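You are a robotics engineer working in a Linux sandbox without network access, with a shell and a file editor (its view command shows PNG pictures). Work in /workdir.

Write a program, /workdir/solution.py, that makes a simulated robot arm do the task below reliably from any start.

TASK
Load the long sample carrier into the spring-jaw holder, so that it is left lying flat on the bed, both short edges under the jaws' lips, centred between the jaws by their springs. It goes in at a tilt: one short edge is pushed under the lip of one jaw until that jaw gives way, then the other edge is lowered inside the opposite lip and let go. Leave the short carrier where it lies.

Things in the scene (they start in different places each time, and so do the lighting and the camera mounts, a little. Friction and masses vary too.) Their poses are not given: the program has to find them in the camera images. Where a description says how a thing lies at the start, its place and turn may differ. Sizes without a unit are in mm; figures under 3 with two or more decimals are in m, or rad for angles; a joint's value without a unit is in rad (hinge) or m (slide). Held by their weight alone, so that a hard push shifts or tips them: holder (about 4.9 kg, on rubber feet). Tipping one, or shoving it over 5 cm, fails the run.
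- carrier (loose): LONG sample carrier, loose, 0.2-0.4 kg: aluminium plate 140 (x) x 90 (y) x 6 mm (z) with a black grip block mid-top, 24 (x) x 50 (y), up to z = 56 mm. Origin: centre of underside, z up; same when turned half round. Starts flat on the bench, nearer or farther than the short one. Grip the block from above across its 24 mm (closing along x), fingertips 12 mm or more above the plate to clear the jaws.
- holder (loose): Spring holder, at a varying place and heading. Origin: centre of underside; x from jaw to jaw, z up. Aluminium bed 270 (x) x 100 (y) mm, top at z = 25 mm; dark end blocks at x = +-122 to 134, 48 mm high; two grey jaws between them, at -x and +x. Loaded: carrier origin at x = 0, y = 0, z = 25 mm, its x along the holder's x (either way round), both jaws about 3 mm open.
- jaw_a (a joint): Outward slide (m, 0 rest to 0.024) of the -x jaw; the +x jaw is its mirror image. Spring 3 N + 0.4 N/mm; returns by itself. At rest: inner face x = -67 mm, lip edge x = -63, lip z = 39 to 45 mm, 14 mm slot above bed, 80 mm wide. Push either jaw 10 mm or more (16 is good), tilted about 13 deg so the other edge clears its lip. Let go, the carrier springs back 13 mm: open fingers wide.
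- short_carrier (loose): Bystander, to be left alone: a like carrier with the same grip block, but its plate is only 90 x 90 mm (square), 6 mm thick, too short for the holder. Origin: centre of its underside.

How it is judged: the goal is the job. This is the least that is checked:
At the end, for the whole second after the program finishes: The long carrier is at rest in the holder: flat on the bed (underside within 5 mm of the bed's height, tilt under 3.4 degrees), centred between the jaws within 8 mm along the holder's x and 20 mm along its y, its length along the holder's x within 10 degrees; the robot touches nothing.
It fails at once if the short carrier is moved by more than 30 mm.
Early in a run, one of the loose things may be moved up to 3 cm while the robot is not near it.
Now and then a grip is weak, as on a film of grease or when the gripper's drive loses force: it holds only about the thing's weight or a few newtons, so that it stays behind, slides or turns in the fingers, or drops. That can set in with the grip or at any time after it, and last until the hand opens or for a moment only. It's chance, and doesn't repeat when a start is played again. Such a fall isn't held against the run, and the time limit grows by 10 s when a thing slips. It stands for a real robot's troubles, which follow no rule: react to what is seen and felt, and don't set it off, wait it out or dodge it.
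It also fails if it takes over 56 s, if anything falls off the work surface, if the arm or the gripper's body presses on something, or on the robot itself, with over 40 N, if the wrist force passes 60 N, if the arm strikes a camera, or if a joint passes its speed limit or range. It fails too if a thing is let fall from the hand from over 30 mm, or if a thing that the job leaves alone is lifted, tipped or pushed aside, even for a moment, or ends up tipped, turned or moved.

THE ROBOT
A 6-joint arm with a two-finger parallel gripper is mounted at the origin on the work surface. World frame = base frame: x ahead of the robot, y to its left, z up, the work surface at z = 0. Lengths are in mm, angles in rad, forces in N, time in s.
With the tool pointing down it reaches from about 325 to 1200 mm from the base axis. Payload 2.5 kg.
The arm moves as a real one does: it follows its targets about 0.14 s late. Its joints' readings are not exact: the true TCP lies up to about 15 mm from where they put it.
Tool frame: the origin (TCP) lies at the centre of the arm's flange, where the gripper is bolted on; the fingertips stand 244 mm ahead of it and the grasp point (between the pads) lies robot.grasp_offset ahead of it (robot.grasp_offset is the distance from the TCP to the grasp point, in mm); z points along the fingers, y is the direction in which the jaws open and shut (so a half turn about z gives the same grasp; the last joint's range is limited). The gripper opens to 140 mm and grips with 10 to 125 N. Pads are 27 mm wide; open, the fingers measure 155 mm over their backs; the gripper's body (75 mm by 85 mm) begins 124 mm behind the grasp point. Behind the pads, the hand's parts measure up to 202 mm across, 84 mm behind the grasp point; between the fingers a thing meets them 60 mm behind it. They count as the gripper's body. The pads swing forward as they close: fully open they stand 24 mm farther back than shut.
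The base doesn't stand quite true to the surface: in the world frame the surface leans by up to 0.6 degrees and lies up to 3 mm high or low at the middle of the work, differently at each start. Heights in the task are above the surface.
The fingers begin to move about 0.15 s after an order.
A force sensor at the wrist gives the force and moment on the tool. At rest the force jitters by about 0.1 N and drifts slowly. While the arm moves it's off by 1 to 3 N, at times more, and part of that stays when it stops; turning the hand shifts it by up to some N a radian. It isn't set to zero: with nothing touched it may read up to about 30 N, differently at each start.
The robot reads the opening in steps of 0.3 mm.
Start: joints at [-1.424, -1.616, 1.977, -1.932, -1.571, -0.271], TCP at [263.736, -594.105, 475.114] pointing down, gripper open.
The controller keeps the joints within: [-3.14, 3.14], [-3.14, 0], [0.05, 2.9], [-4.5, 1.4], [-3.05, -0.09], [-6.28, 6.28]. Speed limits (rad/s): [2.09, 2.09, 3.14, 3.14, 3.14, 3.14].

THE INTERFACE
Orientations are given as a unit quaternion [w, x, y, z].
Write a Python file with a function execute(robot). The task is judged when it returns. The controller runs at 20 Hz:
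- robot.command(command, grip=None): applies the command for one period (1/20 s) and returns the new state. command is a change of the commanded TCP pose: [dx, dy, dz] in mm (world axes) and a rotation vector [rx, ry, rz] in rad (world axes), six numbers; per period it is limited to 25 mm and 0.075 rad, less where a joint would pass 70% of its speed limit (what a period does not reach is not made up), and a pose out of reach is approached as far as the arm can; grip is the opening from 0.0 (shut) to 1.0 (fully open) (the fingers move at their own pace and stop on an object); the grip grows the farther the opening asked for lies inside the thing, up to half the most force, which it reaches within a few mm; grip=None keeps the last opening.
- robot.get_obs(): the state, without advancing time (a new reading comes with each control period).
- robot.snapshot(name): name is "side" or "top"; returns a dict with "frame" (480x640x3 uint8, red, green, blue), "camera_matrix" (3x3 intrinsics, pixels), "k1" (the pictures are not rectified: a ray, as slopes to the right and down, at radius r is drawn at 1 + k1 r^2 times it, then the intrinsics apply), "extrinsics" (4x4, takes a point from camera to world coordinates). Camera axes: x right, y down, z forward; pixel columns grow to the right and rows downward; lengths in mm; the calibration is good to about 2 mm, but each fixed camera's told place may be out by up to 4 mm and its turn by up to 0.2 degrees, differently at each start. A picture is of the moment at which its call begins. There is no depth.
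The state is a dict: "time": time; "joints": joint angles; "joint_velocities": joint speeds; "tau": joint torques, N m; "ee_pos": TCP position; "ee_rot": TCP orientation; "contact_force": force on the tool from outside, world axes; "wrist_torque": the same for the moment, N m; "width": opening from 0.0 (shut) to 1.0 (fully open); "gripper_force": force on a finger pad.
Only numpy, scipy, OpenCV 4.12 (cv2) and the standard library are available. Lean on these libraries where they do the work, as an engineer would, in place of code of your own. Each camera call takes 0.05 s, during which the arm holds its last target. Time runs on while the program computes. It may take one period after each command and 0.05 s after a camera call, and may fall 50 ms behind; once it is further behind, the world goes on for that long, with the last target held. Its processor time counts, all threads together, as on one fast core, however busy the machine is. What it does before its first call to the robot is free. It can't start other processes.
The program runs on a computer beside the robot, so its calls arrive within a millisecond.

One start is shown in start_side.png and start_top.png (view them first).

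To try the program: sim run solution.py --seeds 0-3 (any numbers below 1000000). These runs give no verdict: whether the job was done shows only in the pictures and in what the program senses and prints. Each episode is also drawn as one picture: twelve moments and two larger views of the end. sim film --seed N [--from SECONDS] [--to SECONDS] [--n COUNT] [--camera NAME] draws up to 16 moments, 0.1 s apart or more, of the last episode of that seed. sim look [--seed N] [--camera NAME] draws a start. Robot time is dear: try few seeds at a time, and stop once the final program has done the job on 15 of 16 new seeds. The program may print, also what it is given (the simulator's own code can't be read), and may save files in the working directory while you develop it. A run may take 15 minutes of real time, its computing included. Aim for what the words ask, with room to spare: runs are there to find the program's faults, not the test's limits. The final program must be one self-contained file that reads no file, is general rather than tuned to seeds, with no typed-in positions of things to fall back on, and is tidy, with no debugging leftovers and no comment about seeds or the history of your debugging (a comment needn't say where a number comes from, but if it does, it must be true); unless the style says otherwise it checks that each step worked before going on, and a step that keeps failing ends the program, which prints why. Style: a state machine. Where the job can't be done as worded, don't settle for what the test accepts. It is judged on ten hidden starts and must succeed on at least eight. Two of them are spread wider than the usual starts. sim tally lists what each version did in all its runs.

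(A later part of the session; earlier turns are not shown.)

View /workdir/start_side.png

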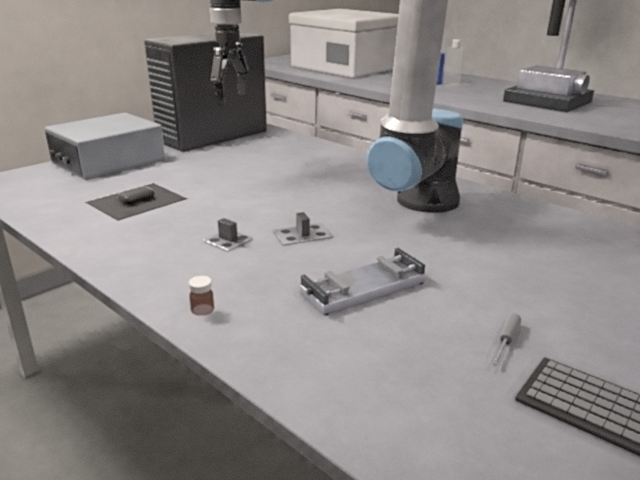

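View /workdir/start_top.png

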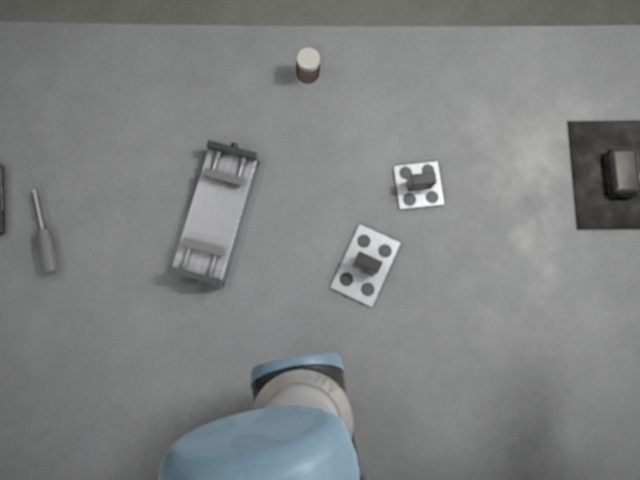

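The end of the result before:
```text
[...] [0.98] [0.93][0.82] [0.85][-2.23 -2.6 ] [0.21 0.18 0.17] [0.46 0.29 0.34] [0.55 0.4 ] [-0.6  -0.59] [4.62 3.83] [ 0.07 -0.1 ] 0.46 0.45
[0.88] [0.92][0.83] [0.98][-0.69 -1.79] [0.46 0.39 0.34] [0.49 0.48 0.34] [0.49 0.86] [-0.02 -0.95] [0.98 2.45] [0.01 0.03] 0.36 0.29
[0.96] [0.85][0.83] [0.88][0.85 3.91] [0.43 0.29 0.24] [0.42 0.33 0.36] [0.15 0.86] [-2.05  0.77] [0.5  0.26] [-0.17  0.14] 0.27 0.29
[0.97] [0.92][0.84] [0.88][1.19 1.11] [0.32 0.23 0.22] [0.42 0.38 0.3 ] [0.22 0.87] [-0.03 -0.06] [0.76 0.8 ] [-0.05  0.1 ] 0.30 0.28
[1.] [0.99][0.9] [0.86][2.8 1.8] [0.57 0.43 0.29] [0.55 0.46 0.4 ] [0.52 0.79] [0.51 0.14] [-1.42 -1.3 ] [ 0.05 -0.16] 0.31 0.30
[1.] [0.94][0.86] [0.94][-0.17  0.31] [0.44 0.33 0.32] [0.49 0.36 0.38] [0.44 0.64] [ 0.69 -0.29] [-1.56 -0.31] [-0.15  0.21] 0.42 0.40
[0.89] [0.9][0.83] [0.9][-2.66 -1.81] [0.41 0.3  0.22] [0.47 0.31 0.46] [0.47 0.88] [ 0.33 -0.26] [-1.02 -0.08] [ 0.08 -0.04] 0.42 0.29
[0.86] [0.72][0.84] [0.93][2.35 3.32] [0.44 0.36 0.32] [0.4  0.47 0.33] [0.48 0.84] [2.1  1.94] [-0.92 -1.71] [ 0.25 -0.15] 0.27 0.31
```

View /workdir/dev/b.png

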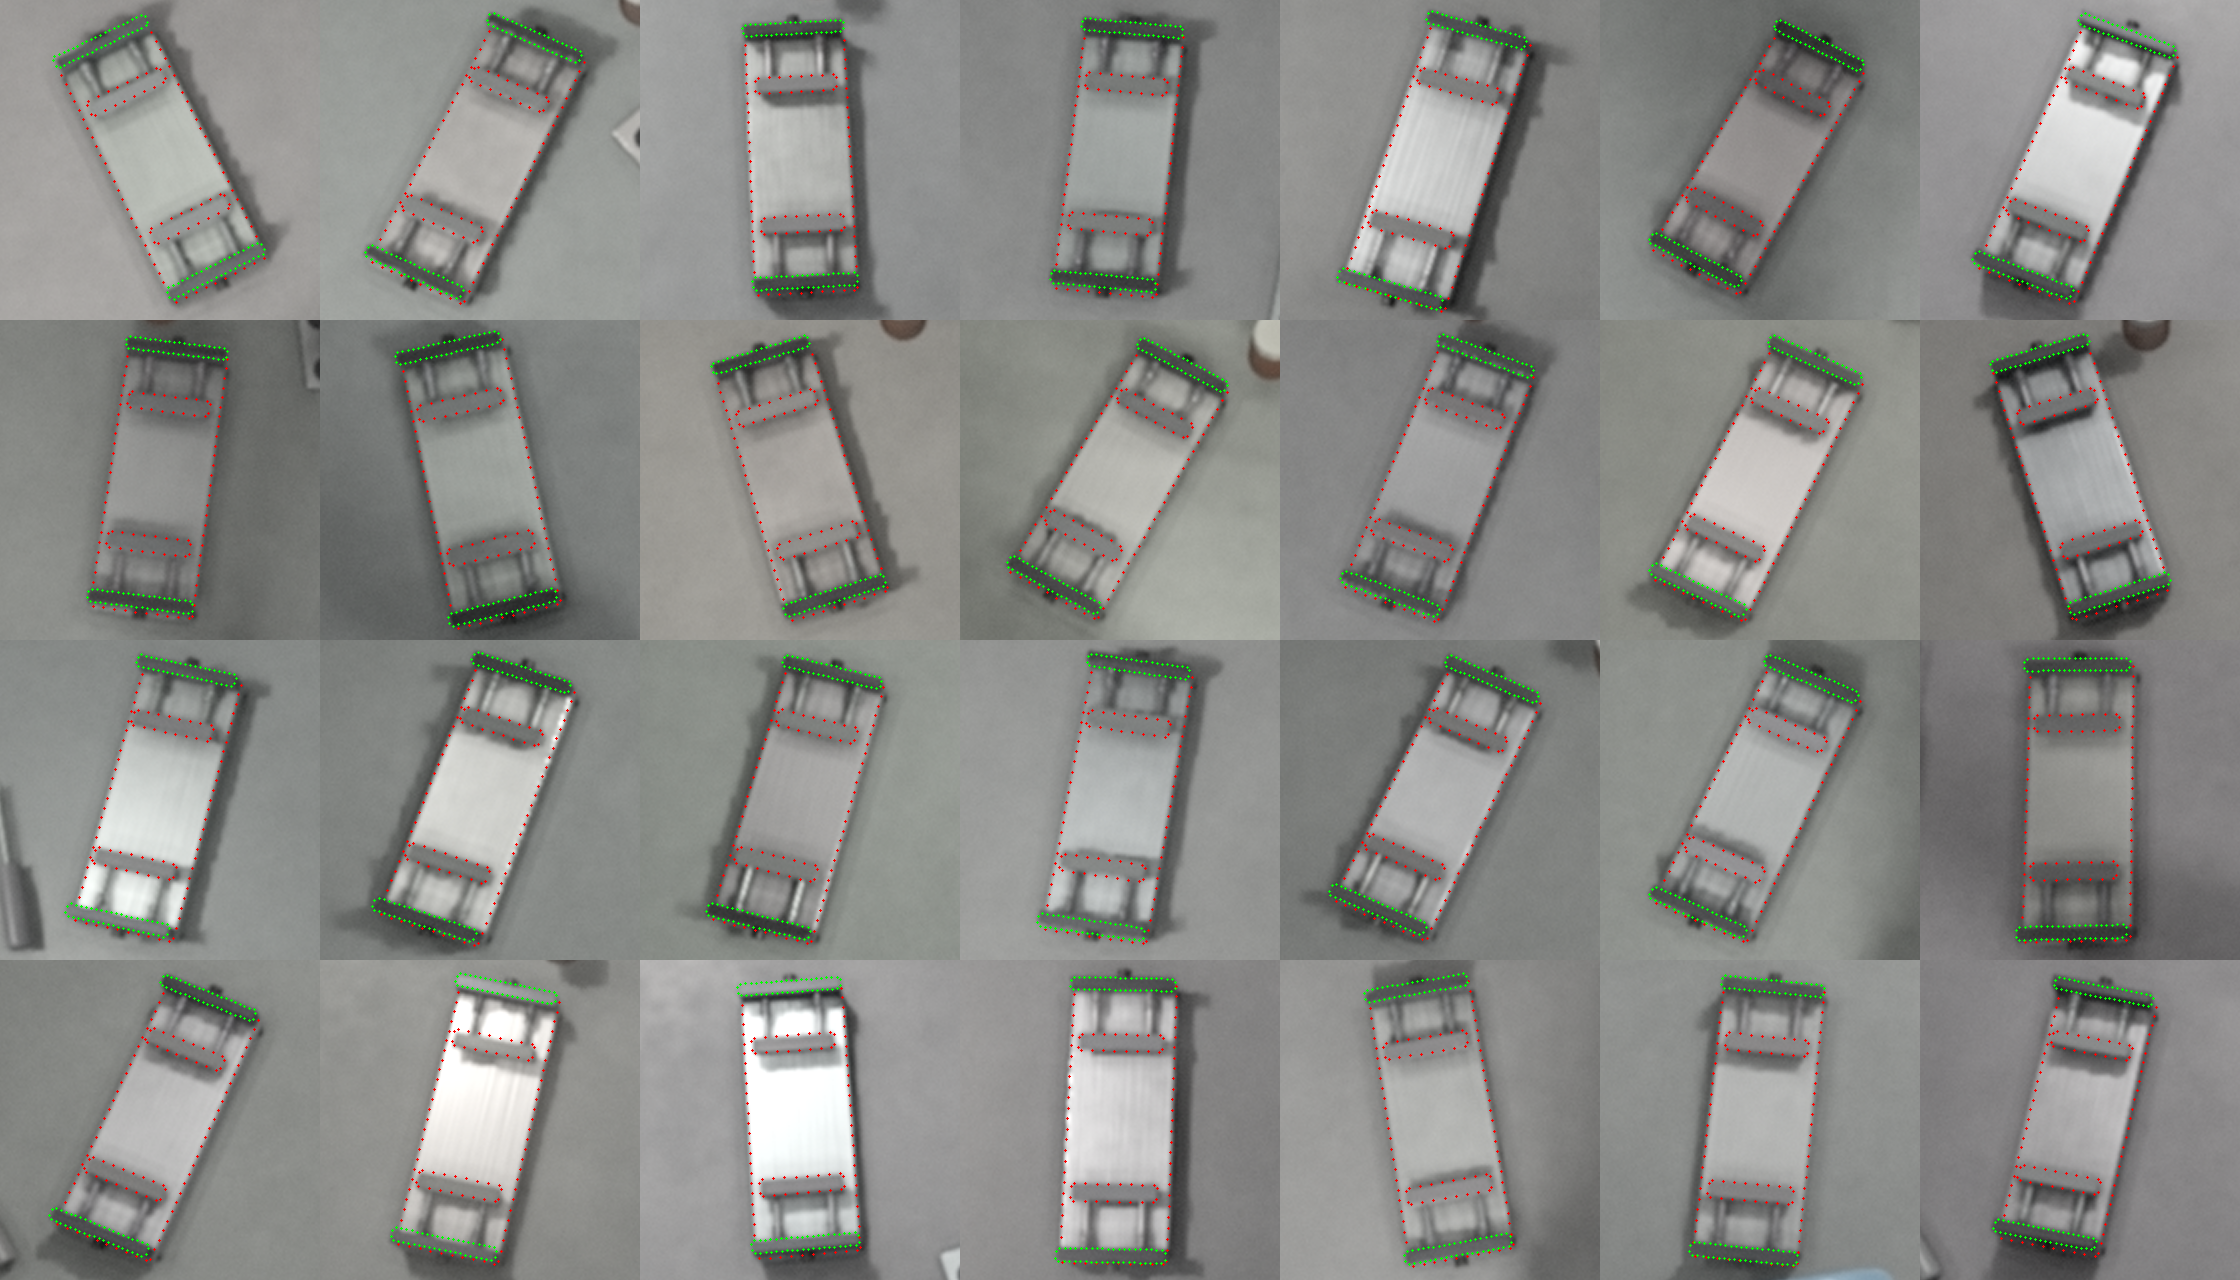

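```bash
cd /workdir; cat > dev/rec.py <<'E'

# ---- development recorder
import pickle as _pk, os as _os, time as _tm, traceback as _tb
_execute = execute
class _Rec:
    def __init__(s, r): s.r=r; s.log=[]; s.shots=[]; s.grasp_offset=r.grasp_offset; s.tag=''
    def get_obs(s): return s.r.get_obs()
    def command(s, c, grip=None):
        o=s.r.command(c, grip); s.log.append((np.array(c), grip, o, s.tag)); return o
    def snapshot(s, n):
        d=s.r.snapshot(n); s.shots.append((n, d, s.r.get_obs(), s.tag)); return d
def execute(robot):
    r=_Rec(robot)
    np.set_printoptions(precision=2,suppress=True,linewidth=200)
    try: _execute(r)
    except Exception: print(_tb.format_exc())
    f='/workdir/dev/log_%d.pkl'%(_tm.time_ns()//1000%10**11)
    _pk.dump((r.log,r.shots),open(f,'wb')); print(f)
E
cat > dev/exp.py <<'E'

TOOL = np.array([[0,-1,0,0],[-1,0,0,0],[0,0,-1,244.],[0,0,0,1]])
class Arm:
    def __init__(s,robot):
        s.robot=robot; s.obs=robot.get_obs(); s.target=s.hand()
    def hand(s):
        T=pose(s.obs['ee_pos']); T[:3,:3]=Rotation.from_quat(s.obs['ee_rot'],scalar_first=True).as_matrix(); return T@inv(TOOL)
    def send(s,T,grip=None):
        a,b=s.target@TOOL,T@TOOL
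        s.obs=s.robot.command(np.r_[b[:3,3]-a[:3,3],Rotation.from_matrix(b[:3,:3]@a[:3,:3].T).as_rotvec()],grip); s.target=T
    def wait(s,n,grip=None):
        F=[]
        for _ in range(n): s.send(s.target,grip);F.append(s.obs['contact_force'])
        return np.mean(F[-3:],0)
    def move(s,T,speed=250,grip=None,pivot=(0,0,0),rs=.6):
        P=pose(pivot);a,b=s.target@P,T@P
        rv=Rotation.from_matrix(b[:3,:3]@a[:3,:3].T).as_rotvec();d=b[:3,3]-a[:3,3]
        n=int(20*max(np.linalg.norm(d)/speed,np.linalg.norm(rv)/rs))+6
        for u in (1-np.cos(np.pi*np.arange(1,n+1)/n))/2:
            Q=pose(rotvec=rv*u)@a;Q[:3,3]=a[:3,3]+d*u;s.send(Q@inv(P),grip)
    def touch(s,d,dist,speed,lim):
        f0=s.wait(7)
        for i in range(int(dist/speed*20)):
            s.send(pose(d*speed/20)@s.target)
            if -(s.obs['contact_force']-f0)@d>lim: break
        return s.hand()
def execute(robot):
    arm=Arm(robot);d={n:robot.snapshot(n) for n in('top','side')};top,side=View(d['top']),View(d['side']);sh=[]
    def snap(t): robot.tag=t;arm.wait(6);robot.snapshot('top');robot.snapshot('side')
    for m in (SHORT_CARRIER,CARRIER):
        C,s=max([fit(m,g,[top]) for _,g in candidates(m,[top],6)],key=lambda a:a[1][0])
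        T2,s2=fit(m,scan(m,[C],lattice(27,27,0),[side])[0],[side],spread=FLAT*[1,1,1,1,1,1e-3]);sh.append(C[:3,3]-T2[:3,3])
    side=View(d['side'],np.mean(sh,0));m=HOLDER
    H,s=max([scan(m,turned(g,Z,np.arange(-10,11,2)),lattice(24,24,0),[top,side]) for _,g in candidates(m,[top,side],42)],key=lambda a:a[1])
    H,s=fit(m,H,[top,side],reaches=(2,2,2))
    _pk.dump((C,H,np.mean(sh,0)),open('/workdir/dev/scene_%d.pkl'%(_tm.time_ns()//1000%10**11),'wb'))
    arm.move(C@pose(Z*95),grip=80/140);snap('hover')
    arm.move(C@pose(Z*24),100);robot.tag='touch'
    T=arm.touch(-Z,45,12,4);arm.wait(5);print('plate',T[2,3],arm.obs['width']*140)
    G=pose(Z*(20+6))@T;arm.move(G);snap('straddle')
    for w in np.arange(80,10,-2.): arm.wait(1,w/140)
    arm.wait(8,0);snap('gripped');print(arm.obs['width']*140,arm.obs['gripper_force'])
    hold=inv(C)@G
    arm.move(pose(Z*70)@G,100);snap('lifted')
    def at(x,z,t): return H@pose([x,0,z],Y*np.radians(t))@pose(-70*X)@hold
    arm.move(at(44,70,13));snap('over')
    arm.move(at(44,40,13));snap('low')
    T=arm.touch(-Z,35,12,4);arm.wait(5);z=apply(T@inv(hold),[70,0,0])[2];print('bed',z)
    arm.move(at(44,z+3.5,13));snap('push')
    T=arm.touch(H[:3,0],55,20,9);arm.wait(5);x=apply(inv(H)@arm.target@inv(hold),[70,0,0])[0];print('x',x);snap('pushed')
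    arm.move(at(x,z+3.5,0),pivot=apply(inv(hold),[70,0,0]),rs=.2);snap('flat')
    T=arm.touch(-Z,8,8,4);arm.wait(5);robot.tag='back'
    arm.move(pose(-13*H[:3,0]+Z*1.0)@T,30);snap('open');arm.wait(15,.6)
    arm.move(pose(Z*100)@arm.target);snap('up')
    arm.move(pose([0,-250,50])@arm.target);snap('away')
E
cat dev/vision.py dev/exp.py dev/rec.py > dev/t.py; sim run dev/t.py --seeds 0-1
```

```text
seed 0: ran (29.74 s, 0.59 s of it while the program computed)
  peaks (forces smoothed over 0.04 s; joint_speed as a share of its limit): {'wrist_N': 24.4, 'joint_speed': 0.32}
  printed:
    plate 9.618215860852985 80.03999999999999
    21.804 61.11822724342346
    bed 27.107380666403927
    x 87.00000000000198
    /workdir/dev/log_15187819926.pkl
seed 1: ran (28.79 s, 0.44 s of it while the program computed)
  peaks (forces smoothed over 0.04 s; joint_speed as a share of its limit): {'wrist_N': 25.61, 'joint_speed': 0.28}
  printed:
    plate 6.46430216986451 80.03999999999999
    21.804 61.250914335250854
    bed 24.794359574312306
    x 87.00000000000082
    /workdir/dev/log_15187186704.pkl
seed 0 drawn, picture: /workdir/pics/film_30_0.png
seed 1 drawn, picture: /workdir/pics/film_30_1.png
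2 run
```

View /workdir/pics/film_30_0.png

```bash
cd /workdir; ls dev/scene*; cat > dev/show.py <<'E'
from tv import *
log,shots=pickle.load(open(sys.argv[1],'rb'))
TOOL = np.array([[0,-1,0,0],[-1,0,0,0],[0,0,-1,244.],[0,0,0,1]])
def hand(o):
    T=pose(o['ee_pos']); T[:3,:3]=Rotation.from_quat(o['ee_rot'],scalar_first=True).as_matrix(); return T@inv(TOOL)
ims={'top':[],'side':[]}
for n,d,o,t in shots[2:]:
    v=View(d);c=v.project(hand(o)[:3,3]+[0,0,10]);s=3;R=65;M=np.array([[s,0,s*(R-c[0])],[0,s,s*(R-c[1])]])
    im=cv2.warpAffine(d['frame'][...,::-1].copy(),M,(2*R*s,2*R*s),flags=cv2.INTER_CUBIC);cv2.putText(im,t,(5,20),0,.7,(0,255,255),2);ims[n].append(im)
rows=[]
for i in range(0,10,5):
    for n in ims: rows.append(np.hstack(ims[n][i:i+5] if i==0 else [ims[n][k] for k in (5,7,8,9,10)]))
cv2.imwrite('dev/a.png',np.vstack(rows))
for i,(c,g,o,t) in enumerate(log):
    if t in sys.argv[2:]: print('%.2f'%o['time'],t,c[:3],hand(o)[:3,3],o['contact_force'],o['wrist_torque'],'%.1f %.1f'%(o['width']*140,o['gripper_force']))
E
python3 dev/show.py dev/log_15187819926.pkl touch straddle push | cut -c1-150
```

View /workdir/dev/a.png

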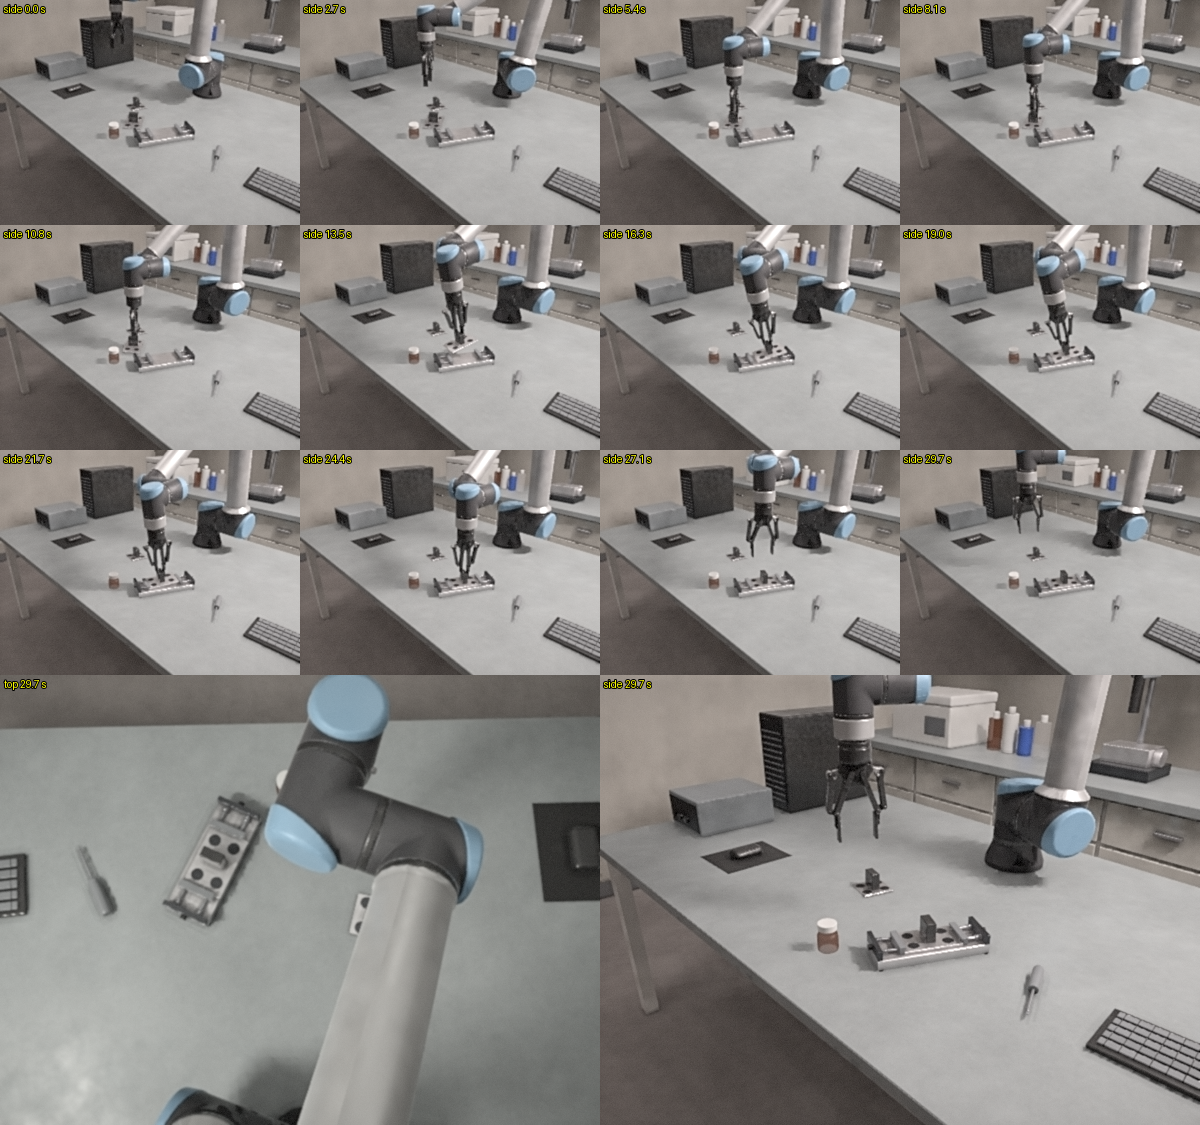

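```text
dev/scene_15155709430.pkl
dev/scene_15155781816.pkl
5.19 touch [0. 0. 0.] [618.14 -15.74  26.1 ] [  2.51   9.04 -16.29] [0.28 0.01 0.07] 80.0 0.0
5.24 touch [0. 0. 0.] [618.15 -15.74  25.04] [  2.8    9.38 -16.07] [0.3  0.01 0.07] 80.0 0.0
5.29 touch [0. 0. 0.] [618.18 -15.75  24.49] [  2.81   9.46 -16.02] [ 0.3  -0.    0.07] 80.0 0.0
5.34 touch [0. 0. 0.] [618.22 -15.76  24.22] [  2.8    9.61 -15.97] [0.28 0.01 0.05] 80.0 0.0
5.39 touch [0. 0. 0.] [618.25 -15.77  24.1 ] [  2.72   9.71 -15.95] [0.3  0.02 0.06] 80.0 0.0
5.44 touch [0. 0. 0.] [618.27 -15.77  24.05] [  2.61   9.66 -15.76] [0.28 0.01 0.06] 80.0 0.0
5.49 touch [0. 0. 0.] [618.28 -15.78  24.02] [  2.82   9.57 -15.78] [0.29 0.02 0.05] 80.0 0.0
5.54 touch [ 0.   0.  -0.6] [618.29 -15.78  24.  ] [  2.76   9.54 -15.89] [0.3  0.   0.06] 80.0 0.0
5.59 touch [ 0.   0.  -0.6] [618.32 -15.79  23.86] [  2.51   9.67 -15.69] [0.29 0.02 0.07] 80.0 0.0
5.64 touch [ 0.   0.  -0.6] [618.33 -15.79  23.53] [  2.59   9.62 -15.83] [ 0.3  -0.01  0.08] 80.0 0.0
5.69 touch [ 0.   0.  -0.6] [618.33 -15.79  23.07] [  2.75   9.51 -15.64] [0.27 0.02 0.08] 80.0 0.0
5.74 touch [ 0.   0.  -0.6] [618.32 -15.79  22.53] [  2.96   9.46 -15.56] [0.27 0.02 0.07] 80.0 0.0
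5.79 touch [ 0.   0.  -0.6] [618.31 -15.78  21.96] [  2.83   9.39 -15.64] [0.3  0.01 0.06] 80.0 0.0
5.84 touch [ 0.   0.  -0.6] [618.31 -15.78  21.38] [  2.93   9.53 -15.93] [0.3  0.02 0.06] 80.0 0.0
5.89 touch [ 0.   0.  -0.6] [618.3  -15.78  20.78] [  2.75   9.4  -15.7 ] [0.3  0.01 0.08] 80.0 0.0
5.94 touch [ 0.   0.  -0.6] [618.3  -15.78  20.18] [  2.98   9.53 -15.87] [0.28 0.01 0.07] 80.0 0.0
5.99 touch [ 0.   0.  -0.6] [618.3  -15.78  19.59] [  2.97   9.83 -15.82] [0.3  0.01 0.08] 80.0 0.0
6.04 touch [ 0.   0.  -0.6] [618.3  -15.78  18.99] [  2.86   9.6  -15.76] [0.3  0.02 0.07] 80.0 0.0
6.09 touch [ 0.   0.  -0.6] [618.3  -15.78  18.39] [  2.86   9.78 -16.  ] [ 0.3  -0.    0.09] 80.0 0.0
6.14 touch [ 0.   0.  -0.6] [618.3  -15.78  17.79] [  2.65   9.69 -15.85] [0.3  0.01 0.08] 80.0 0.0
6.19 touch [ 0.   0.  -0.6] [618.3  -15.78  17.19] [  2.73   9.46 -15.87] [0.28 0.02 0.09] 80.0 0.0
6.24 touch [ 0.   0.  -0.6] [618.3  -15.78  16.59] [  2.59   9.58 -15.91] [0.29 0.02 0.07] 80.0 0.0
6.29 touch [ 0.   0.  -0.6] [618.3  -15.78  15.99] [  2.6    9.38 -15.81] [ 0.31 -0.    0.08] 80.0 0.0
6.34 touch [ 0.   0.  -0.6] [618.3  -15.78  15.39] [  2.73   9.63 -15.81] [0.29 0.01 0.06] 80.0 0.0
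6.39 touch [ 0.   0.  -0.6] [618.3  -15.78  14.78] [  2.8   9.5 -15.8] [0.27 0.01 0.08] 80.0 0.0
6.44 touch [ 0.   0.  -0.6] [618.3  -15.78  14.19] [  2.63   9.67 -15.93] [ 0.29 -0.    0.08] 80.0 0.0
6.49 touch [ 0.   0.  -0.6] [618.3  -15.78  13.59] [  2.55   9.65 -15.92] [0.29 0.04 0.07] 80.0 0.0
6.54 touch [ 0.   0.  -0.6] [618.3  -15.78  12.99] [  2.55   9.44 -15.77] [0.3  0.   0.07] 80.0 0.0
6.59 touch [ 0.   0.  -0.6] [618.3  -15.78  12.38] [  2.64   9.6  -15.96] [0.3  0.01 0.07] 80.0 0.0
6.64 touch [ 0.   0.  -0.6] [618.3  -15.78  11.79] [  2.78   9.55 -15.72] [0.28 0.02 0.06] 80.0 0.0
6.69 touch [ 0.   0.  -0.6] [618.3  -15.78  11.18] [  3.06   9.73 -15.75] [ 0.29 -0.    0.07] 80.0 0.0
6.74 touch [ 0.   0.  -0.6] [618.3  -15.78  10.58] [  2.66   9.7  -15.77] [0.29 0.01 0.08] 80.0 0.0
6.79 touch [ 0.   0.  -0.6] [618.3  -15.78   9.99] [  2.61   9.57 -15.9 ] [0.3  0.03 0.08] 80.0 0.0
6.84 touch [ 0.   0.  -0.6] [618.58 -15.83   9.62] [ 0.24  9.81 -2.71] [0.71 0.46 0.12] 80.0 6.6
6.89 touch [0. 0. 0.] [619.11 -15.98   9.49] [-0.53 10.04  3.92] [0.97 0.56 0.13] 80.0 9.7
6.94 touch [0. 0. 0.] [619.54 -16.09   9.42] [-0.66 10.19  6.42] [1.05 0.52 0.1 ] 80.0 11.1
6.99 touch [0. 0. 0.] [619.79 -16.15   9.39] [-0.73 10.15  7.65] [1.1  0.53 0.1 ] 80.0 11.7
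7.04 touch [0. 0. 0.] [619.92 -16.19   9.37] [-0.95 10.14  8.15] [1.13 0.54 0.1 ] 80.0 12.0
7.09 touch [0. 0. 0.] [619.99 -16.21   9.37] [-1.13 10.23  8.28] [1.14 0.54 0.1 ] 80.0 12.1
7.14 touch [ 0.01 -0.    1.06] [620.01 -16.22   9.39] [-0.77 10.08  7.63] [1.08 0.49 0.1 ] 80.0 11.7
7.19 touch [ 0.02 -0.    3.02] [619.85 -16.22   9.55] [ 3.96  8.34 -4.65] [ 0.16 -0.71 -0.04] 80.0 5.5
7.24 touch [ 0.02 -0.    4.51] [619.12 -16.03  10.02] [  2.79   9.83 -17.36] [0.28 0.03 0.06] 80.0 0.0
7.29 touch [ 0.03 -0.01  5.32] [618.35 -15.81  11.65] [  2.2    9.54 -17.33] [0.29 0.07 0.08] 80.0 0.0
7.34 touch [ 0.03 -0.01  5.32] [618.19 -15.75  14.89] [  3.2    9.34 -16.65] [0.3  0.01 0.07] 80.0 0.0
7.39 touch [ 0.02 -0.    4.51] [618.26 -15.76  19.16] [  2.51   9.85 -15.53] [0.3  0.03 0.08] 80.0 0.0
7.44 touch [ 0.02 -0.    3.02] [618.42 -15.8   23.79] [  2.42  10.16 -16.13] [0.28 0.03 0.06] 80.0 0.0
7.49 touch [ 0.01 -0.    1.06] [618.6  -15.84  28.08] [  2.63   9.92 -14.88] [0.3  0.   0.07] 80.0 0.0
7.54 straddle [0. 0. 0.] [618.75 -15.87  31.41] [  2.92   9.99 -15.4 ] [0.28 0.   0.07] 80.0 0.0
7.59 straddle [0. 0. 0.] [618.83 -15.89  33.51] [  2.84   9.65 -15.6 ] [0.27 0.01 0.09] 80.0 0.0
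7.64 straddle [0. 0. 0.] [618.8  -15.89  34.62] [  2.78   9.64 -15.82] [0.29 0.   0.08] 80.0 0.0
7.69 straddle [0. 0. 0.] [618.73 -15.87  35.16] [  2.81   9.8  -15.94] [0.29 0.01 0.07] 80.0 0.0
7.74 straddle [0. 0. 0.] [618.67 -15.85  35.41] [  2.8    9.77 -16.1 ] [0.28 0.01 0.09] 80.0 0.0
7.79 straddle [0. 0. 0.] [618.66 -15.85  35.53] [  2.88   9.81 -16.19] [0.28 0.01 0.06] 80.0 0.0
7.94 straddle [0. 0. 0.] [618.59 -15.83  35.61] [  2.89   9.78 -16.12] [0.3  0.   0.05] 80.0 0.0
7.99 straddle [0. 0. 0.] [618.58 -15.83  35.61] [  2.88   9.63 -16.21] [0.29 0.02 0.05] 80.0 0.0
8.04 straddle [0. 0. 0.] [618.58 -15.83  35.62] [  2.83   9.77 -16.18] [0.29 0.   0.06] 80.0 0.0
8.09 straddle [0. 0. 0.] [618.58 -15.83  35.62] [  2.91   9.77 -16.12] [0.29 0.02 0.07] 80.0 0.0
8.14 straddle [0. 0. 0.] [618.58 -15.83  35.62] [  2.9    9.7  -16.08] [0.29 0.01 0.07] 78.1 0.0
8.19 straddle [0. 0. 0.] [618.58 -15.83  35.62] [  2.91   9.73 -16.05] [0.27 0.02 0.05] 76.2 0.0
8.24 straddle [0. 0. 0.] [618.58 -15.83  35.61] [  2.85   9.72 -16.07] [0.28 0.01 0.09] 74.0 0.0
8.29 straddle [0. 0. 0.] [618.58 -15.83  35.62] [  2.87   9.74 -16.17] [0.29 0.   0.06] 72.0 0.0
8.34 straddle [0. 0. 0.] [618.58 -15.83  35.62] [  2.82   9.77 -16.03] [0.3  0.04 0.09] 70.1 0.0
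8.39 straddle [0. 0. 0.] [618.58 -15.83  35.62] [  2.82   9.61 -16.13] [0.28 0.02 0.06] 68.2 0.0
8.44 straddle [0. 0. 0.] [618.58 -15.83  35.62] [  2.77   9.76 -16.13] [0.3  0.01 0.07] 66.0 0.0
8.49 straddle [0. 0. 0.] [618.58 -15.83  35.62] [  2.94   9.67 -16.19] [0.3  0.02 0.07] 64.0 0.0
8.54 straddle [0. 0. 0.] [618.58 -15.83  35.62] [  2.92   9.71 -16.09] [0.32 0.02 0.07] 62.1 0.0
8.59 straddle [0. 0. 0.] [618.58 -15.83  35.62] [  2.88   9.71 -16.14] [0.29 0.01 0.05] 60.2 0.0
8.64 straddle [0. 0. 0.] [618.58 -15.83  35.62] [  2.79   9.68 -16.15] [0.29 0.   0.07] 58.0 0.0
8.69 straddle [0. 0. 0.] [618.58 -15.83  35.61] [  2.84   9.71 -16.11] [0.29 0.01 0.07] 56.0 0.0
8.74 straddle [0. 0. 0.] [618.58 -15.83  35.62] [  2.82   9.61 -16.11] [0.28 0.01 0.06] 54.1 0.0
8.79 straddle [0. 0. 0.] [618.58 -15.83  35.62] [  2.91   9.68 -16.15] [0.29 0.02 0.08] 52.2 0.0
8.84 straddle [0. 0. 0.] [618.58 -15.83  35.62] [  2.9    9.68 -16.09] [0.29 0.01 0.1 ] 50.0 0.0
8.89 straddle [0. 0. 0.] [618.58 -15.83  35.62] [  2.83   9.69 -16.08] [0.29 0.01 0.08] 48.0 0.0
8.94 straddle [0. 0. 0.] [618.58 -15.83  35.62] [  2.97   9.65 -16.16] [0.28 0.   0.08] 46.1 0.0
8.99 straddle [0. 0. 0.] [618.58 -15.83  35.62] [  2.88   9.69 -16.11] [ 0.28 -0.03  0.06] 44.2 0.0
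9.04 straddle [0. 0. 0.] [618.58 -15.83  35.62] [  2.87   9.69 -16.1 ] [0.29 0.01 0.05] 42.0 0.0
9.09 straddle [0. 0. 0.] [618.58 -15.83  35.62] [  2.78   9.72 -16.12] [0.29 0.02 0.07] 40.0 0.0
9.14 straddle [0. 0. 0.] [618.58 -15.83  35.62] [  2.85   9.77 -16.04] [0.29 0.01 0.06] 38.1 0.0
9.19 straddle [0. 0. 0.] [618.58 -15.83  35.62] [  2.8    9.6  -16.06] [0.29 0.01 0.07] 36.2 0.0
9.24 straddle [0. 0. 0.] [618.58 -15.83  35.62] [  2.81   9.67 -16.12] [0.28 0.02 0.06] 33.9 0.0
9.29 straddle [0. 0. 0.] [618.58 -15.83  35.62] [  2.94   9.64 -16.2 ] [0.3  0.   0.06] 32.0 0.0
9.34 straddle [0. 0. 0.] [618.58 -15.83  35.62] [  2.9    9.69 -16.17] [0.3  0.01 0.09] 30.1 0.0
9.39 straddle [0. 0. 0.] [618.57 -15.84  35.62] [  2.73   9.77 -16.15] [ 0.28 -0.01  0.09] 28.2 0.0
9.44 straddle [0. 0. 0.] [618.57 -15.84  35.62] [  2.75   9.66 -15.96] [0.29 0.   0.05] 25.9 0.0
9.49 straddle [0. 0. 0.] [618.61 -15.84  35.64] [  2.58   9.5  -15.48] [0.33 0.06 0.05] 24.0 2.8
9.54 straddle [0. 0. 0.] [618.86 -15.89  35.86] [  2.1    9.47 -13.23] [0.5  0.07 0.1 ] 22.9 26.9
9.59 straddle [0. 0. 0.] [618.89 -15.9   35.9 ] [  2.1    9.46 -12.11] [0.54 0.08 0.09] 22.1 54.1
9.64 straddle [0. 0. 0.] [618.92 -15.91  35.93] [  2.53   9.16 -11.5 ] [ 0.44 -0.06  0.08] 21.8 61.1
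9.69 straddle [0. 0. 0.] [618.93 -15.91  35.93] [  2.4    9.48 -11.93] [0.5  0.   0.09] 21.8 61.1
9.74 straddle [0. 0. 0.] [618.93 -15.91  35.93] [  2.16   9.39 -11.89] [ 0.51 -0.01  0.1 ] 21.8 61.1
9.79 straddle [0. 0. 0.] [618.93 -15.91  35.93] [  2.3    9.42 -11.92] [ 0.47 -0.02  0.08] 21.8 61.1
9.84 straddle [0. 0. 0.] [618.93 -15.91  35.93] [  2.36   9.27 -11.85] [ 0.49 -0.    0.07] 21.8 61.1
9.89 straddle [0. 0. 0.] [618.93 -15.91  35.93] [  2.27   9.27 -11.92] [ 0.51 -0.    0.08] 21.8 61.1
9.94 straddle [0. 0. 0.] [618.92 -15.91  35.93] [  2.38   9.38 -11.92] [ 0.47 -0.01  0.11] 21.8 61.1
9.99 straddle [0. 0. 0.] [618.93 -15.91  35.93] [  2.33   9.37 -11.89] [ 0.49 -0.01  0.1 ] 21.8 61.1
10.04 straddle [0. 0. 0.] [618.93 -15.91  35.93] [  2.24   9.33 -11.85] [ 0.48 -0.    0.08] 21.8 61.1
17.44 push [0. 0. 0.] [598.63 200.36  79.75] [  9.51   5.71 -19.22] [ 0.01 -1.02  0.01] 21.8 61.0
17.49 push [0. 0. 0.] [598.65 200.36  80.3 ] [  9.62   5.77 -19.21] [-0.   -1.02  0.01] 21.8 61.0
17.54 push [0. 0. 0.] [598.66 200.36  80.61] [  9.59   5.86 -19.23] [-0.   -1.05  0.01] 21.8 61.0
17.59 push [0. 0. 0.] [598.67 200.36  80.75] [  9.51   5.94 -19.42] [ 0.02 -1.02  0.02] 21.8 61.0
17.64 push [0. 0. 0.] [598.63 200.36  80.82] [  9.55   5.84 -19.45] [ 0.01 -1.02  0.03] 21.8 61.0
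17.69 push [0. 0. 0.] [598.61 200.36  80.85] [  9.46   5.86 -19.53] [ 0.01 -1.03  0.02] 21.8 61.0
17.84 push [0. 0. 0.] [598.6  200.36  80.87] [  9.42   5.94 -19.46] [ 0.01 -1.04  0.02] 21.8 61.0
17.89 push [0. 0. 0.] [598.6  200.36  80.87] [  9.37   5.97 -19.41] [-0.   -1.04  0.03] 21.8 61.0
17.94 push [0. 0. 0.] [598.6  200.36  80.88] [  9.43   5.84 -19.46] [-0.01 -1.03  0.02] 21.8 61.0
17.99 push [0. 0. 0.] [598.6  200.36  80.88] [  9.47   5.92 -19.41] [ 0.01 -1.01  0.01] 21.8 61.0
18.04 push [0. 0. 0.] [598.6  200.36  80.88] [  9.45   5.89 -19.47] [ 0.01 -1.04 -0.01] 21.8 61.0
18.09 push [0. 0. 0.] [598.6  200.36  80.87] [  9.34   5.83 -19.39] [ 0.03 -1.03  0.01] 21.8 61.0
18.14 push [0. 0. 0.] [598.6  200.36  80.88] [  9.45   5.82 -19.33] [ 0.02 -1.03  0.03] 21.8 61.0
18.19 push [ 0.9  -0.44  0.  ] [598.62 200.34  80.88] [  9.19   5.86 -19.42] [ 0.01 -0.99  0.03] 21.8 61.0
18.24 push [ 0.9  -0.44  0.  ] [598.85 200.18  80.87] [  9.     5.74 -19.62] [ 0.02 -1.    0.03] 21.8 61.0
18.29 push [ 0.9  -0.44  0.  ] [599.33 199.96  80.87] [  9.6    5.94 -19.27] [ 0.03 -1.01  0.02] 21.8 61.0
18.34 push [ 0.9  -0.44  0.  ] [600.02 199.64  80.88] [  9.43   5.79 -19.1 ] [ 0.01 -1.02  0.02] 21.8 61.0
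18.39 push [ 0.9  -0.44  0.  ] [600.81 199.26  80.88] [  9.56   6.02 -18.87] [ 0.03 -1.02  0.02] 21.8 61.0
18.44 push [ 0.9  -0.44  0.  ] [601.66 198.85  80.88] [  9.31   6.15 -18.97] [ 0.01 -1.03  0.01] 21.8 61.0
18.49 push [ 0.9  -0.44  0.  ] [602.53 198.43  80.88] [  9.57   6.07 -19.06] [ 0.03 -1.03  0.02] 21.8 61.0
18.54 push [ 0.9  -0.44  0.  ] [603.42 197.99  80.88] [  9.4    6.11 -18.79] [ 0.02 -1.03  0.02] 21.8 61.0
18.59 push [ 0.9  -0.44  0.  ] [604.31 197.55  80.88] [  9.29   6.21 -18.88] [ 0.01 -1.04  0.02] 21.8 61.0
18.64 push [ 0.9  -0.44  0.  ] [605.21 197.11  80.88] [  9.25   6.3  -19.18] [ 0.03 -1.02  0.01] 21.8 61.0
18.69 push [ 0.9  -0.44  0.  ] [606.1  196.67  80.88] [  9.36   6.17 -19.19] [ 0.02 -1.04  0.03] 21.8 61.0
18.74 push [ 0.9  -0.44  0.  ] [607.   196.23  80.87] [  9.33   5.96 -18.93] [ 0.02 -1.03  0.03] 21.8 61.0
18.79 push [ 0.9  -0.44  0.  ] [607.9  195.78  80.88] [  9.61   6.15 -18.94] [ 0.01 -1.04  0.03] 21.8 61.0
18.84 push [ 0.9  -0.44  0.  ] [608.79 195.34  80.88] [  9.29   6.34 -19.28] [ 0.01 -1.03  0.03] 21.8 61.0
18.89 push [ 0.9  -0.44  0.  ] [609.69 194.9   80.88] [  9.78   6.01 -19.05] [ 0.01 -1.04  0.02] 21.8 61.0
18.94 push [ 0.9  -0.44  0.  ] [610.58 194.46  80.87] [  9.72   6.06 -19.08] [ 0.   -1.02  0.02] 21.8 61.0
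18.99 push [ 0.9  -0.44  0.  ] [611.48 194.02  80.87] [  9.47   5.78 -19.29] [ 0.01 -1.02  0.04] 21.8 61.0
19.04 push [ 0.9  -0.44  0.  ] [612.38 193.58  80.87] [  9.39   5.87 -19.11] [ 0.01 -1.05  0.02] 21.8 61.0
19.09 push [ 0.9  -0.44  0.  ] [613.28 193.14  80.87] [  9.44   5.83 -19.34] [ 0.02 -1.03  0.03] 21.8 61.0
19.14 push [ 0.9  -0.44  0.  ] [614.17 192.69  80.87] [  9.32   5.94 -19.09] [ 0.01 -1.03  0.03] 21.8 61.0
19.19 push [ 0.9  -0.44  0.  ] [615.07 192.25  80.87] [  9.1    6.26 -19.02] [ 0.03 -1.03  0.02] 21.8 61.0
19.24 push [ 0.9  -0.44  0.  ] [615.97 191.81  80.87] [  9.09   6.26 -19.01] [ 0.02 -1.02  0.03] 21.8 61.0
19.29 push [ 0.9  -0.44  0.  ] [616.86 191.37  80.87] [  9.25   6.01 -19.26] [ 0.01 -1.03  0.01] 21.8 61.0
19.34 push [ 0.9  -0.44  0.  ] [617.76 190.93  80.87] [  9.31   5.92 -19.63] [ 0.02 -1.03  0.02] 21.8 61.0
19.39 push [ 0.9  -0.44  0.  ] [618.66 190.49  80.87] [  9.39   6.08 -19.33] [ 0.02 -1.03  0.03] 21.8 61.0
19.44 push [ 0.9  -0.44  0.  ] [619.56 190.04  80.87] [  9.43   6.21 -19.3 ] [ 0.02 -1.04  0.02] 21.8 61.0
19.49 push [ 0.9  -0.44  0.  ] [620.42 189.62  80.87] [  6.61   7.45 -18.1 ] [0.6  0.22 0.05] 21.8 61.1
19.54 push [ 0.9  -0.44  0.  ] [621.02 189.29  80.75] [  6.28   7.79 -18.33] [0.68 0.24 0.05] 21.8 61.1
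19.59 push [ 0.9  -0.44  0.  ] [621.8  188.89  80.69] [  6.     8.19 -18.43] [0.73 0.35 0.04] 21.8 61.1
19.64 push [ 0.9  -0.44  0.  ] [622.64 188.47  80.66] [  5.52   8.37 -18.16] [0.78 0.49 0.04] 21.8 61.1
19.69 push [ 0.9  -0.44  0.  ] [623.48 188.04  80.64] [  5.2    8.05 -18.24] [0.82 0.62 0.06] 21.8 61.1
19.74 push [ 0.9  -0.44  0.  ] [624.33 187.62  80.62] [  4.64   8.26 -18.  ] [0.87 0.77 0.05] 21.8 61.1
19.79 push [ 0.9  -0.44  0.  ] [625.18 187.19  80.6 ] [  4.37   8.49 -18.11] [0.95 0.9  0.04] 21.8 61.2
19.84 push [ 0.9  -0.44  0.  ] [626.03 186.77  80.58] [  4.03   8.48 -18.23] [0.98 1.01 0.05] 21.8 61.2
19.89 push [ 0.9  -0.44  0.  ] [626.88 186.34  80.57] [  3.66   8.65 -17.93] [1.05 1.15 0.05] 21.8 61.2
19.94 push [ 0.9  -0.44  0.  ] [627.73 185.92  80.54] [  3.42   8.83 -17.85] [1.12 1.28 0.05] 21.8 61.2
19.99 push [ 0.9  -0.44  0.  ] [628.58 185.49  80.52] [  3.4    9.06 -17.45] [1.16 1.43 0.04] 21.8 61.2
20.04 push [ 0.9  -0.44  0.  ] [629.43 185.07  80.51] [  2.69   9.24 -17.64] [1.23 1.54 0.07] 21.8 61.2
20.09 push [ 0.9  -0.44  0.  ] [630.28 184.65  80.48] [  2.73   9.4  -17.63] [1.3  1.69 0.03] 21.8 61.2
20.14 push [ 0.9  -0.44  0.  ] [631.13 184.22  80.46] [  2.22   9.28 -17.54] [1.37 1.8  0.03] 21.8 61.2
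20.19 push [ 0.9  -0.44  0.  ] [631.99 183.8   80.45] [  1.9    9.64 -17.21] [1.42 1.95 0.04] 21.8 61.2
20.24 push [ 0.9  -0.44  0.  ] [632.83 183.38  80.43] [  1.35   9.71 -17.43] [1.47 2.05 0.02] 21.8 61.3
20.29 push [ 0.9  -0.44  0.  ] [633.68 182.95  80.41] [  1.2    9.96 -17.25] [1.55 2.21 0.03] 21.8 61.3
20.34 push [0. 0. 0.] [634.52 182.54  80.39] [  1.14   9.85 -17.29] [1.59 2.28 0.03] 21.8 61.3
20.39 push [0. 0. 0.] [635.17 182.21  80.38] [  0.97  10.05 -16.99] [1.6  2.37 0.05] 21.8 61.3
20.44 push [0. 0. 0.] [635.55 182.02  80.36] [  0.9   10.26 -16.95] [1.64 2.39 0.03] 21.8 61.3
20.49 push [0. 0. 0.] [635.74 181.92  80.35] [  0.66  10.17 -17.04] [1.65 2.44 0.03] 21.8 61.3
20.54 push [0. 0. 0.] [635.84 181.88  80.36] [  0.76  10.2  -16.9 ] [1.65 2.46 0.05] 21.8 61.3
```

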